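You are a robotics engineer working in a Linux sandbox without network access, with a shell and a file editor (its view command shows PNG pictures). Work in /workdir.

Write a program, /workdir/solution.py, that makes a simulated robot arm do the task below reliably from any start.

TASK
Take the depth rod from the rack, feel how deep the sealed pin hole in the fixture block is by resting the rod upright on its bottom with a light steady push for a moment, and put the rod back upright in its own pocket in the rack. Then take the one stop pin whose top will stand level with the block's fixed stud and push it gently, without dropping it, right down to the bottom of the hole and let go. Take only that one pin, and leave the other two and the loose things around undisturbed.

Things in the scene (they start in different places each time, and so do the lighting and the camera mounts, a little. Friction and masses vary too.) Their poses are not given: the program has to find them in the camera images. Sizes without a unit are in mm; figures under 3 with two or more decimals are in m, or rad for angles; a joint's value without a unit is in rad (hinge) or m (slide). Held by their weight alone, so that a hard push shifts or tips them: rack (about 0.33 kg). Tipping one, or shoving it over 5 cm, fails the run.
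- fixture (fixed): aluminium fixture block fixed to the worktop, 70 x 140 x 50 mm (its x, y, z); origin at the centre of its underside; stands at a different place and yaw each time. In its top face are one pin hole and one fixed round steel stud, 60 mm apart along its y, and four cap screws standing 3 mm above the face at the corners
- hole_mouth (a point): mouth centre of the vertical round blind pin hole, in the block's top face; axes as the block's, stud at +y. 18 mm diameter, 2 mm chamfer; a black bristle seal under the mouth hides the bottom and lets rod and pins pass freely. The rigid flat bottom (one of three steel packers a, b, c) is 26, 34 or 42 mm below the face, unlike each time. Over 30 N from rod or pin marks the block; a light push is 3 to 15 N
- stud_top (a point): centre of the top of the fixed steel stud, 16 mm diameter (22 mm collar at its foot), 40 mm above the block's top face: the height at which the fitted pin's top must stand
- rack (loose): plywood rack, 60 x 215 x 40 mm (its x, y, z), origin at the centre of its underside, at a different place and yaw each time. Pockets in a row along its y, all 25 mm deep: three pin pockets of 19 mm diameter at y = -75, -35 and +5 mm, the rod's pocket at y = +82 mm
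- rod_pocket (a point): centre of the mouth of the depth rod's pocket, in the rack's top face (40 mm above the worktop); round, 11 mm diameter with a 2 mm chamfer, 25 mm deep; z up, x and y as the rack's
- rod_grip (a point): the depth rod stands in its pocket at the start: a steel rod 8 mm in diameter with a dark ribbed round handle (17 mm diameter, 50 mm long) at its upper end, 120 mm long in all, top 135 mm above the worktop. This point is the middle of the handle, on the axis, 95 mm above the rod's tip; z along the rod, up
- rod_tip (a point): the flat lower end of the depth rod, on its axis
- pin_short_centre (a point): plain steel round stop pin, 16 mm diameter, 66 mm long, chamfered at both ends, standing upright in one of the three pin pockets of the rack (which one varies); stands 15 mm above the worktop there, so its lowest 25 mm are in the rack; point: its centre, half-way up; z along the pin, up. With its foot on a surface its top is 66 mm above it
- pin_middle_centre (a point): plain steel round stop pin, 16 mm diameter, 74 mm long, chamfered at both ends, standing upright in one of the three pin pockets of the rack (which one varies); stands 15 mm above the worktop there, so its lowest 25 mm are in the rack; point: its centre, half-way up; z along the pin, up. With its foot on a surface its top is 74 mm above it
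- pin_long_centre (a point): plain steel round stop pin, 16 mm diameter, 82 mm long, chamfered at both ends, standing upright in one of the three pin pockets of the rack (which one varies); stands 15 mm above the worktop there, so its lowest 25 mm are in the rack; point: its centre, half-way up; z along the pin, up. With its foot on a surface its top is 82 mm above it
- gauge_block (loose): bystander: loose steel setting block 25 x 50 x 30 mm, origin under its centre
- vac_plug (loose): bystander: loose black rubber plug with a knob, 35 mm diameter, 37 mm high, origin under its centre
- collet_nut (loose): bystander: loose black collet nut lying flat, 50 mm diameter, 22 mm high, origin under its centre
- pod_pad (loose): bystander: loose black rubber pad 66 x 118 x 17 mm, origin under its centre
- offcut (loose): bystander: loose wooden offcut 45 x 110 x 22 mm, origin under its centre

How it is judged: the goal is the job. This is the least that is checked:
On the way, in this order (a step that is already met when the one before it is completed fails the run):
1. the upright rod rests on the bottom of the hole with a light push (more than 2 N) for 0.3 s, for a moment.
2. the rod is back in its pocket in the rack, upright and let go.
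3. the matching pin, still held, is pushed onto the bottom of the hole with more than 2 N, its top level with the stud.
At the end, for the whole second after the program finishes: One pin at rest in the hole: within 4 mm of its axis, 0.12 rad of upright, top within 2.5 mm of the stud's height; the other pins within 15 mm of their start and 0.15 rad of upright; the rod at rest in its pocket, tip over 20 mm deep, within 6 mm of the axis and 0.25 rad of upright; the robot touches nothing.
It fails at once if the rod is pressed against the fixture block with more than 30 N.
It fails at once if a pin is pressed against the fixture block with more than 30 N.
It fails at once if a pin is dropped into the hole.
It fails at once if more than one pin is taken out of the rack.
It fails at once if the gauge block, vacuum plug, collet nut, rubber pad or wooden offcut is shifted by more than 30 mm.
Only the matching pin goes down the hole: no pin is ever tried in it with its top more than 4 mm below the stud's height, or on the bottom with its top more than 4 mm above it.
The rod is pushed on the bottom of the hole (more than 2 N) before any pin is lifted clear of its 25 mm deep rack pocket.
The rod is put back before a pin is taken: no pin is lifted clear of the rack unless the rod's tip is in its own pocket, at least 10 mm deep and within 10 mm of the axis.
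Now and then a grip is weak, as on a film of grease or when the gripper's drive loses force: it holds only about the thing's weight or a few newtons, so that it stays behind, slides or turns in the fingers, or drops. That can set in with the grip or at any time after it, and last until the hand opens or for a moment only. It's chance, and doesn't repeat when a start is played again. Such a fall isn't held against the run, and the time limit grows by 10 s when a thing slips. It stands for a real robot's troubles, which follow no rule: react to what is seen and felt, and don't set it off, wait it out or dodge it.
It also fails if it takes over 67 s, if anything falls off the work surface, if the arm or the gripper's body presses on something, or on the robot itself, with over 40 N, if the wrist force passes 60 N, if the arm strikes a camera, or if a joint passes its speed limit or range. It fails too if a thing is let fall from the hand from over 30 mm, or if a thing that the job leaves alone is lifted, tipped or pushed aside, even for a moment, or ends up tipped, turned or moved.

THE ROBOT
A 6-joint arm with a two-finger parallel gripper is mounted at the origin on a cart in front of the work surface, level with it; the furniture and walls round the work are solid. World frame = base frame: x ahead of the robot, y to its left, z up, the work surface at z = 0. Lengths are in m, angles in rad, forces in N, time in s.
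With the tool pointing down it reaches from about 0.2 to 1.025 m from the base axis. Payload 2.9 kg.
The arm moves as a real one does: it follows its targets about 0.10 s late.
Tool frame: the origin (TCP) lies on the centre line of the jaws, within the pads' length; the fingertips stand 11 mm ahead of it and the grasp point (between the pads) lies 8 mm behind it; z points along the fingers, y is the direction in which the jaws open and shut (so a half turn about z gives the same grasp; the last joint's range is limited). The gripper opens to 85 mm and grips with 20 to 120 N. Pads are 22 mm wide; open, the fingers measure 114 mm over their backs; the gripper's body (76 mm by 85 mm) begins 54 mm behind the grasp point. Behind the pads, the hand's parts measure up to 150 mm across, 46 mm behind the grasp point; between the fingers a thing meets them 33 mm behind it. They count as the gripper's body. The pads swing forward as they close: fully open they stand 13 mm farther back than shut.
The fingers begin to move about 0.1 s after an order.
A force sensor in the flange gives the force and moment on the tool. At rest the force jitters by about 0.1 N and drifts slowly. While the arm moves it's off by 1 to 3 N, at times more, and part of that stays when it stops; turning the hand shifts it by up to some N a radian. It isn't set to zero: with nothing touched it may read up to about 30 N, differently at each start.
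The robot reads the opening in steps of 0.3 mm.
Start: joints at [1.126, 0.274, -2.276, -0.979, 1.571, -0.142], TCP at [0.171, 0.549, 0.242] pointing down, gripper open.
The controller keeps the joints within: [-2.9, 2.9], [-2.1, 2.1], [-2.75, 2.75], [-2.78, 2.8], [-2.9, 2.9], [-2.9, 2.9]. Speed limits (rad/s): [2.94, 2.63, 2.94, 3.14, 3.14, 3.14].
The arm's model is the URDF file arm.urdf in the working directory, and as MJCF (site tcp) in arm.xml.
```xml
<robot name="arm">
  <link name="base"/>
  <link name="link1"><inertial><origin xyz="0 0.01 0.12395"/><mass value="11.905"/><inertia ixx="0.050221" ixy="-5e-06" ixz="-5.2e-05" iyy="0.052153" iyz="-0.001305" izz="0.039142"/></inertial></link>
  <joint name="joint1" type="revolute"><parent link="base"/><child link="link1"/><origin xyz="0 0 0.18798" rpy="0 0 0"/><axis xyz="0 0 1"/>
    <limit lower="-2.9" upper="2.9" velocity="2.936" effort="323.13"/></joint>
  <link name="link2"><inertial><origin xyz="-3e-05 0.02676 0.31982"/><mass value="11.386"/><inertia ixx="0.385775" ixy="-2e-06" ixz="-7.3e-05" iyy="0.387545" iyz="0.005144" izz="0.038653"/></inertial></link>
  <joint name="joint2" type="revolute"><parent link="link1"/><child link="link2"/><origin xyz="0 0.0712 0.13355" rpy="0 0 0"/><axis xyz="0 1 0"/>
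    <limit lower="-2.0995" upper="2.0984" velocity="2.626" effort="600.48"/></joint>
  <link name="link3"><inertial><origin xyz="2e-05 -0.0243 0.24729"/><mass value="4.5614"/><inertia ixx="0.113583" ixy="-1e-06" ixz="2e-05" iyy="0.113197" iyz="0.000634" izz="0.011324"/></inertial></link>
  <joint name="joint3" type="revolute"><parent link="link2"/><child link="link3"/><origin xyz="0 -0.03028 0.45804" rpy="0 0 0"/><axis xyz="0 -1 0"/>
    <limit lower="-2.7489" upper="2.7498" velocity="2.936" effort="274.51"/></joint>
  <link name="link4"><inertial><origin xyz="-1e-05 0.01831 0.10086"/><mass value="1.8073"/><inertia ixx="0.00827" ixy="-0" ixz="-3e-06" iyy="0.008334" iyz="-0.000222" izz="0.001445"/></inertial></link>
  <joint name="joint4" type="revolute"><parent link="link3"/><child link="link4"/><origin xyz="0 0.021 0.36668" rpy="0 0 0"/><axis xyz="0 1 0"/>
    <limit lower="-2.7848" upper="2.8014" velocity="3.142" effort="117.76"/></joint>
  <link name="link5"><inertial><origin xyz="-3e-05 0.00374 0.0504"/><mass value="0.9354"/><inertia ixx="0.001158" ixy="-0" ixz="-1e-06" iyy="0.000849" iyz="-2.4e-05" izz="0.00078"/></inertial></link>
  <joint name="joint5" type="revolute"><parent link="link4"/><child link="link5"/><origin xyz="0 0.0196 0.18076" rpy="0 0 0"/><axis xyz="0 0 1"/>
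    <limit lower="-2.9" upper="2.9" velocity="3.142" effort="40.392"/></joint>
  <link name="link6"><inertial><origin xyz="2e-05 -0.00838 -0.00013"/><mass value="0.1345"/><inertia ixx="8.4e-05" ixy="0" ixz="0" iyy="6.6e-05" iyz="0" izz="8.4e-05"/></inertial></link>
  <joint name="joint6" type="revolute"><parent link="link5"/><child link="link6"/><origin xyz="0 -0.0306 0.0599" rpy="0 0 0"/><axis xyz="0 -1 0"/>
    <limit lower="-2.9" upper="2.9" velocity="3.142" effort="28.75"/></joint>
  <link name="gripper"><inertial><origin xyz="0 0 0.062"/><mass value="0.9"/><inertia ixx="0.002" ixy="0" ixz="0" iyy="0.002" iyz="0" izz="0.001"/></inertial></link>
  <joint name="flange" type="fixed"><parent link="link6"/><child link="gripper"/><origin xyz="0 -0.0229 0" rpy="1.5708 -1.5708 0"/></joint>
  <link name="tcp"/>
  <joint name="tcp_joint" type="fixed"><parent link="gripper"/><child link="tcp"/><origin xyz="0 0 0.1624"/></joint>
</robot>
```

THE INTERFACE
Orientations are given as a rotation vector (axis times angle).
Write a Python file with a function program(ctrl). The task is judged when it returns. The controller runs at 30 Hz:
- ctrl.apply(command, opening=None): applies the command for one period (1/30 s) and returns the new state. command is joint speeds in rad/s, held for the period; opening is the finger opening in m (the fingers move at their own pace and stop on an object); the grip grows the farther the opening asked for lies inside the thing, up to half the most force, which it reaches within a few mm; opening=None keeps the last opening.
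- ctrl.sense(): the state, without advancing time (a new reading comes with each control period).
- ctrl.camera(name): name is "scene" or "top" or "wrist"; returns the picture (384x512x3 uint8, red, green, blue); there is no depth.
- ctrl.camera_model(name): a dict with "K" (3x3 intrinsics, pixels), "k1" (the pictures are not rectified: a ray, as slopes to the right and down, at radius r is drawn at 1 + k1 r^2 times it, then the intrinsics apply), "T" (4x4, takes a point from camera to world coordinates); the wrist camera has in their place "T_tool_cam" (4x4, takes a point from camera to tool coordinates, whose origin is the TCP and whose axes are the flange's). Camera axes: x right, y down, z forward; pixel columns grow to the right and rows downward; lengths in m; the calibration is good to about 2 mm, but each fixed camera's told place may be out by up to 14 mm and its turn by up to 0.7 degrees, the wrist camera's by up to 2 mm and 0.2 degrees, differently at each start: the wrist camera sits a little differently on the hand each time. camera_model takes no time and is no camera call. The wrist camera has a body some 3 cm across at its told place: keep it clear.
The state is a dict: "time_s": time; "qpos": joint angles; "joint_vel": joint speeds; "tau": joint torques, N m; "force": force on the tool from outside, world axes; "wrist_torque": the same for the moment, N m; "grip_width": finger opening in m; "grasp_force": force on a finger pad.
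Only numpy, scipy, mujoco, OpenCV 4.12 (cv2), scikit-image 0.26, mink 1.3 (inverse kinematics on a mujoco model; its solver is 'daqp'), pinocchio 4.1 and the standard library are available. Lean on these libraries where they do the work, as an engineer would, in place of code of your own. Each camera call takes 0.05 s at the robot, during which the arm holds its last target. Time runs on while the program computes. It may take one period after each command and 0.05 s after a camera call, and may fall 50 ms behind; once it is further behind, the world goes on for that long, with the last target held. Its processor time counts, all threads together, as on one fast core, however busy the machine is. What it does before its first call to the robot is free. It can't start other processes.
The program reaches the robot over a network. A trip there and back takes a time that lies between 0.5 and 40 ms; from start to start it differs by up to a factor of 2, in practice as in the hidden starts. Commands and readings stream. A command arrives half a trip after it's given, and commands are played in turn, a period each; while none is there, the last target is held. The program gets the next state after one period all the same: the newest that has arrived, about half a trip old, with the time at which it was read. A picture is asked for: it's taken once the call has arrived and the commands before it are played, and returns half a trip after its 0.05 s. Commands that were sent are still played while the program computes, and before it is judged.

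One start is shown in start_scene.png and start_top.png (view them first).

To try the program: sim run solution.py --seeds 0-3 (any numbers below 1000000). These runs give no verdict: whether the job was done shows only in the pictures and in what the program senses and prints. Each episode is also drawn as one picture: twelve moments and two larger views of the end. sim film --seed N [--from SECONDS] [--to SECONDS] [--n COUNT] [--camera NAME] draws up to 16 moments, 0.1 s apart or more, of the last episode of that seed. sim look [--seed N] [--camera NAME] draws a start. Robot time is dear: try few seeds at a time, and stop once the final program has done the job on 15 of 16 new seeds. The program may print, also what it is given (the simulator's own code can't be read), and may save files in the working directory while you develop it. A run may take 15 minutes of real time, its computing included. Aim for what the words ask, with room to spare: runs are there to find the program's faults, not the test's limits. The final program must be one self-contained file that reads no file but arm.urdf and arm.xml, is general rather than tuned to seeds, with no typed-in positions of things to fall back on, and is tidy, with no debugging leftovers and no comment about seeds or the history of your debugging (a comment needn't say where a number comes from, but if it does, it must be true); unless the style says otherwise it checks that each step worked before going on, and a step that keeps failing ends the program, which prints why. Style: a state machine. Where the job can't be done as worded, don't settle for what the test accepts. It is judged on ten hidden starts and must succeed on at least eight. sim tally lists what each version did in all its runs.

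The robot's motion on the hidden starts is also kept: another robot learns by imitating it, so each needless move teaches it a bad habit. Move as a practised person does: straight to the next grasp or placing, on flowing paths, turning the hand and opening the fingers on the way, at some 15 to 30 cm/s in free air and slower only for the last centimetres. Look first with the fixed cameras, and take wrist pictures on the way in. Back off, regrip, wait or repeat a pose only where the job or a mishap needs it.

View /workdir/start_scene.png

View /workdir/start_top.png

```bash
cd /workdir; ls -la; cat arm.xml; sim --help; sim run --help; sim look --help; sim film --help; nproc
```

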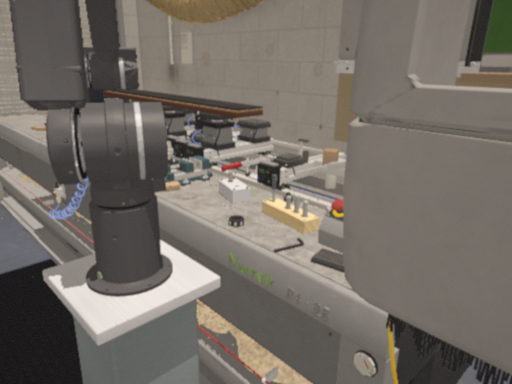

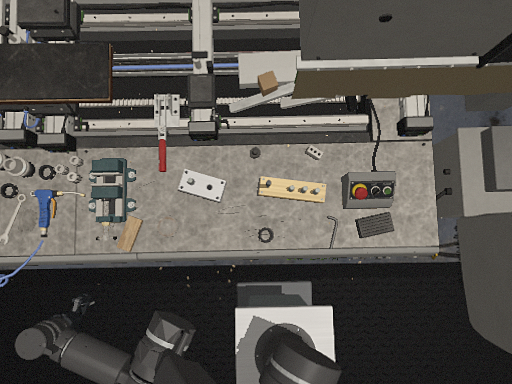

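```text
total 632
drwxr-xr-x  3 agent agent   4096 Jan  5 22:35 .
drwxr-xr-x 23 root  root    4096 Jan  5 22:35 ..
-rw-r--r--  1 agent agent   3059 Jan  1  1970 arm.urdf
-rw-r--r--  1 agent agent   2091 Jan  1  1970 arm.xml
drwxr-xr-x  2 agent agent   4096 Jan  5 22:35 pics
-rw-r--r--  1 agent agent 270731 Jan  1  1970 start_scene.png
-rw-r--r--  1 agent agent 350825 Jan  1  1970 start_top.png
<mujoco model="arm">
  <compiler angle="radian" eulerseq="XYZ"/>
  <worldbody>
    <body name="link1" pos="0 0 0.18798" euler="0 0 0">
      <joint name="joint1" axis="0 0 1" range="-2.9 2.9" armature="12.3"/>
      <inertial pos="0 0.01 0.12395" mass="11.905" fullinertia="0.050221 0.052153 0.039142 -5e-06 -5.2e-05 -0.001305"/>
      <body name="link2" pos="0 0.0712 0.13355" euler="0 0 0">
        <joint name="joint2" axis="0 1 0" range="-2.0995 2.0984" armature="34"/>
        <inertial pos="-3e-05 0.02676 0.31982" mass="11.386" fullinertia="0.385775 0.387545 0.038653 -2e-06 -7.3e-05 0.005144"/>
        <body name="link3" pos="0 -0.03028 0.45804" euler="0 0 0">
          <joint name="joint3" axis="0 -1 0" range="-2.7489 2.7498" armature="11.1"/>
          <inertial pos="2e-05 -0.0243 0.24729" mass="4.5614" fullinertia="0.113583 0.113197 0.011324 -1e-06 2e-05 0.000634"/>
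          <body name="link4" pos="0 0.021 0.36668" euler="0 0 0">
            <joint name="joint4" axis="0 1 0" range="-2.7848 2.8014" armature="1.05"/>
            <inertial pos="-1e-05 0.01831 0.10086" mass="1.8073" fullinertia="0.00827 0.008334 0.001445 -0 -3e-06 -0.000222"/>
            <body name="link5" pos="0 0.0196 0.18076" euler="0 0 0">
              <joint name="joint5" axis="0 0 1" range="-2.9 2.9" armature="0.332"/>
              <inertial pos="-3e-05 0.00374 0.0504" mass="0.9354" fullinertia="0.001158 0.000849 0.00078 -0 -1e-06 -2.4e-05"/>
              <body name="link6" pos="0 -0.0306 0.0599" euler="0 0 0">
                <joint name="joint6" axis="0 -1 0" range="-2.9 2.9" armature="0.194"/>
                <inertial pos="2e-05 -0.00838 -0.00013" mass="0.1345" fullinertia="8.4e-05 6.6e-05 8.4e-05 0 0 0"/>
                <body name="gripper" pos="0 -0.0229 0" euler="1.5708 -1.5708 0">
                  <inertial pos="0 0 0.062" mass="0.9" diaginertia="0.002 0.002 0.001"/>
                  <site name="tcp" pos="0 0 0.1624"/>
                </body>
              </body>
            </body>
          </body>
        </body>
      </body>
    </body>
  </worldbody>
</mujoco>usage: sim [-h] {run,look,film,tally} ...

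positional arguments:
  {run,look,film,tally}

options:
  -h, --help            show this help message and exit
usage: sim run [-h] [--seeds SEEDS] [--film] program

positional arguments:
  program

options:
  -h, --help     show this help message and exit
  --seeds SEEDS
  --film
usage: sim look [-h] [--seed SEED] [--camera CAMERA]

options:
  -h, --help       show this help message and exit
  --seed SEED
  --camera CAMERA
usage: sim film [-h] [--seed SEED] [--from START] [--to STOP] [--n N]
                [--camera CAMERA]

options:
  -h, --help       show this help message and exit
  --seed SEED
  --from START
  --to STOP
  --n N
  --camera CAMERA
4
```

```bash
cd /workdir; for s in 0 1 2 3 4 5 6 7 8 9 10 11; do sim look --seed $s --camera top; done; sim look --seed 0 --camera wrist; sim look --seed 0; ls -la pics; python -c "
import cv2,glob
for f in glob.glob('pics/*'): print(f,cv2.imread(f).shape)"
```

```text
picture: /workdir/pics/look_1.png
picture: /workdir/pics/look_2.png
picture: /workdir/pics/look_3.png
picture: /workdir/pics/look_4.png
picture: /workdir/pics/look_5.png
picture: /workdir/pics/look_6.png
picture: /workdir/pics/look_7.png
picture: /workdir/pics/look_8.png
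picture: /workdir/pics/look_9.png
picture: /workdir/pics/look_10.png
picture: /workdir/pics/look_11.png
picture: /workdir/pics/look_12.png
picture: /workdir/pics/look_13.png
picture: /workdir/pics/look_14.png
total 4684
drwxr-xr-x 2 agent agent   4096 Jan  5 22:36 .
drwxr-xr-x 3 agent agent   4096 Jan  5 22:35 ..
-rw-r--r-- 1 agent agent 345327 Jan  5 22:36 look_1.png
-rw-r--r-- 1 agent agent 353065 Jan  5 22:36 look_10.png
-rw-r--r-- 1 agent agent 340123 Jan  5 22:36 look_11.png
-rw-r--r-- 1 agent agent 352056 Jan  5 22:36 look_12.png
-rw-r--r-- 1 agent agent 284952 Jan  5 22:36 look_13.png
-rw-r--r-- 1 agent agent 262546 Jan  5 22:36 look_14.png
-rw-r--r-- 1 agent agent 350685 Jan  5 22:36 look_2.png
-rw-r--r-- 1 agent agent 353613 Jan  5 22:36 look_3.png
-rw-r--r-- 1 agent agent 347575 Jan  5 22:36 look_4.png
-rw-r--r-- 1 agent agent 352579 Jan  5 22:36 look_5.png
-rw-r--r-- 1 agent agent 354513 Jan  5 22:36 look_6.png
-rw-r--r-- 1 agent agent 349701 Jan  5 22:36 look_7.png
-rw-r--r-- 1 agent agent 355161 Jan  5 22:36 look_8.png
-rw-r--r-- 1 agent agent 352708 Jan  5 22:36 look_9.png
pics/look_12.png (384, 512, 3)
pics/look_5.png (384, 512, 3)
pics/look_10.png (384, 512, 3)
pics/look_8.png (384, 512, 3)
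pics/look_9.png (384, 512, 3)
pics/look_4.png (384, 512, 3)
pics/look_3.png (384, 512, 3)
pics/look_6.png (384, 512, 3)
pics/look_7.png (384, 512, 3)
pics/look_14.png (384, 512, 3)
pics/look_13.png (384, 512, 3)
pics/look_11.png (384, 512, 3)
pics/look_1.png (384, 512, 3)
pics/look_2.png (384, 512, 3)
```

```bash
cd /workdir; mkdir -p dev; python -c "
import cv2,numpy as np
ims=[cv2.resize(cv2.imread(f'pics/look_{i}.png')[120:270,110:410],None,fx=2,fy=2,interpolation=cv2.INTER_CUBIC) for i in range(1,13)]
cv2.imwrite('dev/m.png',np.vstack([np.hstack(ims[i:i+3]) for i in range(0,12,3)]))"
```

View /workdir/dev/m.png

View /workdir/pics/look_13.png

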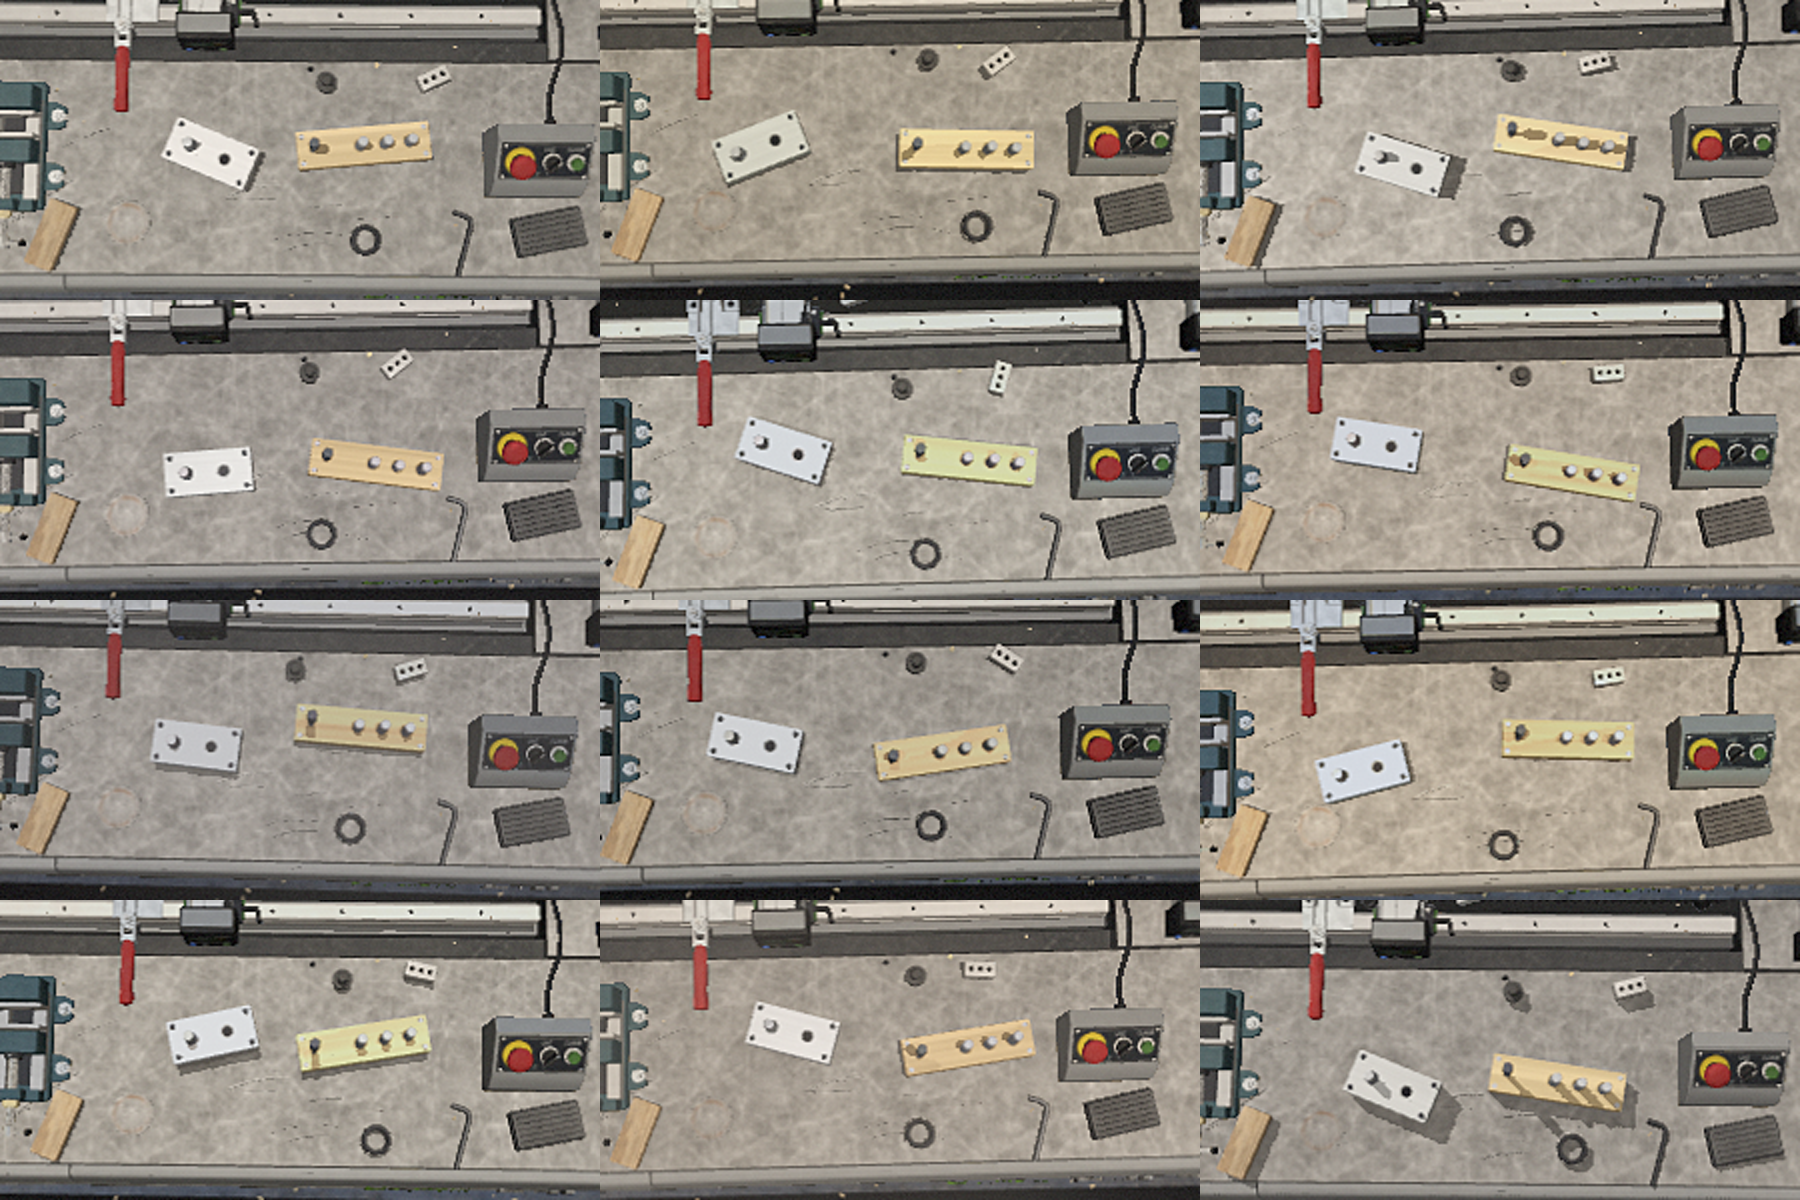

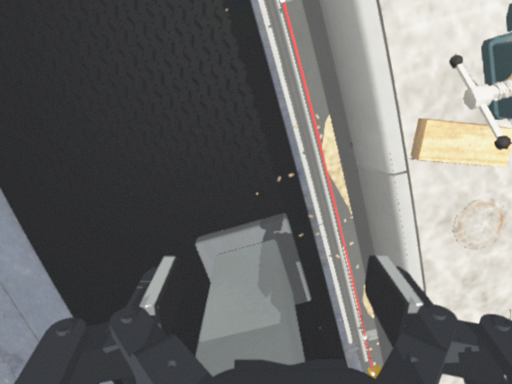

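```bash
cd /workdir; cat > dev/probe.py <<'E'
import numpy as np, pickle, mujoco
def program(ctrl):
    np.set_printoptions(precision=4,suppress=True)
    d={}
    for n in ("scene","top","wrist"):
        m=ctrl.camera_model(n); print(n,m); d[n]=(m,ctrl.camera(n))
    s=ctrl.sense(); print(s)
    m=mujoco.MjModel.from_xml_path("arm.xml"); dd=mujoco.MjData(m); dd.qpos[:]=s['qpos']; mujoco.mj_kinematics(m,dd)
    print(dd.site_xpos, dd.site_xmat.reshape(3,3))
    for i in range(5): s=ctrl.apply(np.zeros(6)); print(s['time_s'],s['qpos'],s['force'])
    pickle.dump(d,open("dev/probe.pkl","wb"))
E
sim run dev/probe.py --seeds 0
```

```text
seed 0: ran (1.72 s)
  peaks (forces smoothed over 0.04 s; joint_speed as a share of its limit): {'wrist_N': 0.02, 'joint_speed': 0.0}
  printed:
    scene {'K': array([[390.0323,   0.    , 255.596 ],
           [  0.    , 390.0323, 189.0532],
           [  0.    ,   0.    ,   1.    ]]), 'k1': 0.03110322530485827, 'T': array([[ 0.7189, -0.2356,  0.6539, -0.3535],
           [-0.6941, -0.1935,  0.6934, -0.8401],
           [-0.0369, -0.9524, -0.3026,  0.497 ],
           [ 0.    ,  0.    ,  0.    ,  1.    ]])}
    top {'K': array([[422.5005,   0.    , 255.1783],
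           [  0.    , 422.5005, 195.6214],
           [  0.    ,   0.    ,   1.    ]]), 'k1': 0.037843701114128714, 'T': array([[-0.003 , -0.9943,  0.107 ,  0.3954],
           [-1.    ,  0.0029, -0.0015,  0.114 ],
           [ 0.0012, -0.107 , -0.9943,  1.4015],
           [ 0.    ,  0.    ,  0.    ,  1.    ]])}
    wrist {'K': array([[323.7471,   0.    , 252.1643],
           [  0.    , 323.7471, 190.7434],
           [  0.    ,   0.    ,   1.    ]]), 'k1': -0.0725128739478658, 'T_tool_cam': array([[-0.0008, -0.9478, -0.3188,  0.0814],
           [ 1.    , -0.0011,  0.0007, -0.0085],
           [-0.001 , -0.3188,  0.9478, -0.1326],
           [ 0.    ,  0.    ,  0.    ,  1.    ]])}
    {'time_s': 0.225, 'qpos': array([ 1.1257,  0.2743, -2.2762, -0.9785,  1.5708, -0.1423]), 'joint_vel': array([ 0.0007,  0.0003,  0.0008,  0.0006,  0.0008, -0.0001]), 'tau': array([  0.0022, -39.9477,  29.3817,  -9.076 ,   0.0099,   0.0109]), 'force': array([ 3.2167,  5.1508, -8.7107]), 'wrist_torque': array([ 0.1279, -0.1642, -0.0541]), 'grasp_force': 0.0, 'grip_width': 0.085374}
    [[0.1713 0.5485 0.2418]] [[ 0.2982  0.9545 -0.0005]
     [ 0.9545 -0.2982 -0.0011]
     [-0.0012 -0.0002 -1.    ]]
    0.2583 [ 1.1257  0.2743 -2.2762 -0.9785  1.5708 -0.1423] [ 2.9525  5.2723 -8.5229]
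    0.2917 [ 1.1257  0.2743 -2.2762 -0.9785  1.5708 -0.1423] [ 3.162   4.8605 -8.7007]
    0.325 [ 1.1257  0.2743 -2.2762 -0.9785  1.5708 -0.1423] [ 2.9588  5.2176 -8.5139]
    0.3583 [ 1.1257  0.2743 -2.2762 -0.9785  1.5708 -0.1423] [ 3.0377  4.7098 -8.5389]
    0.3917 [ 1.1257  0.2743 -2.2762 -0.9785  1.5708 -0.1423] [ 3.0579  5.1391 -8.5982]
seed 0 drawn, picture: /workdir/pics/film_1_0.png
1 run
```

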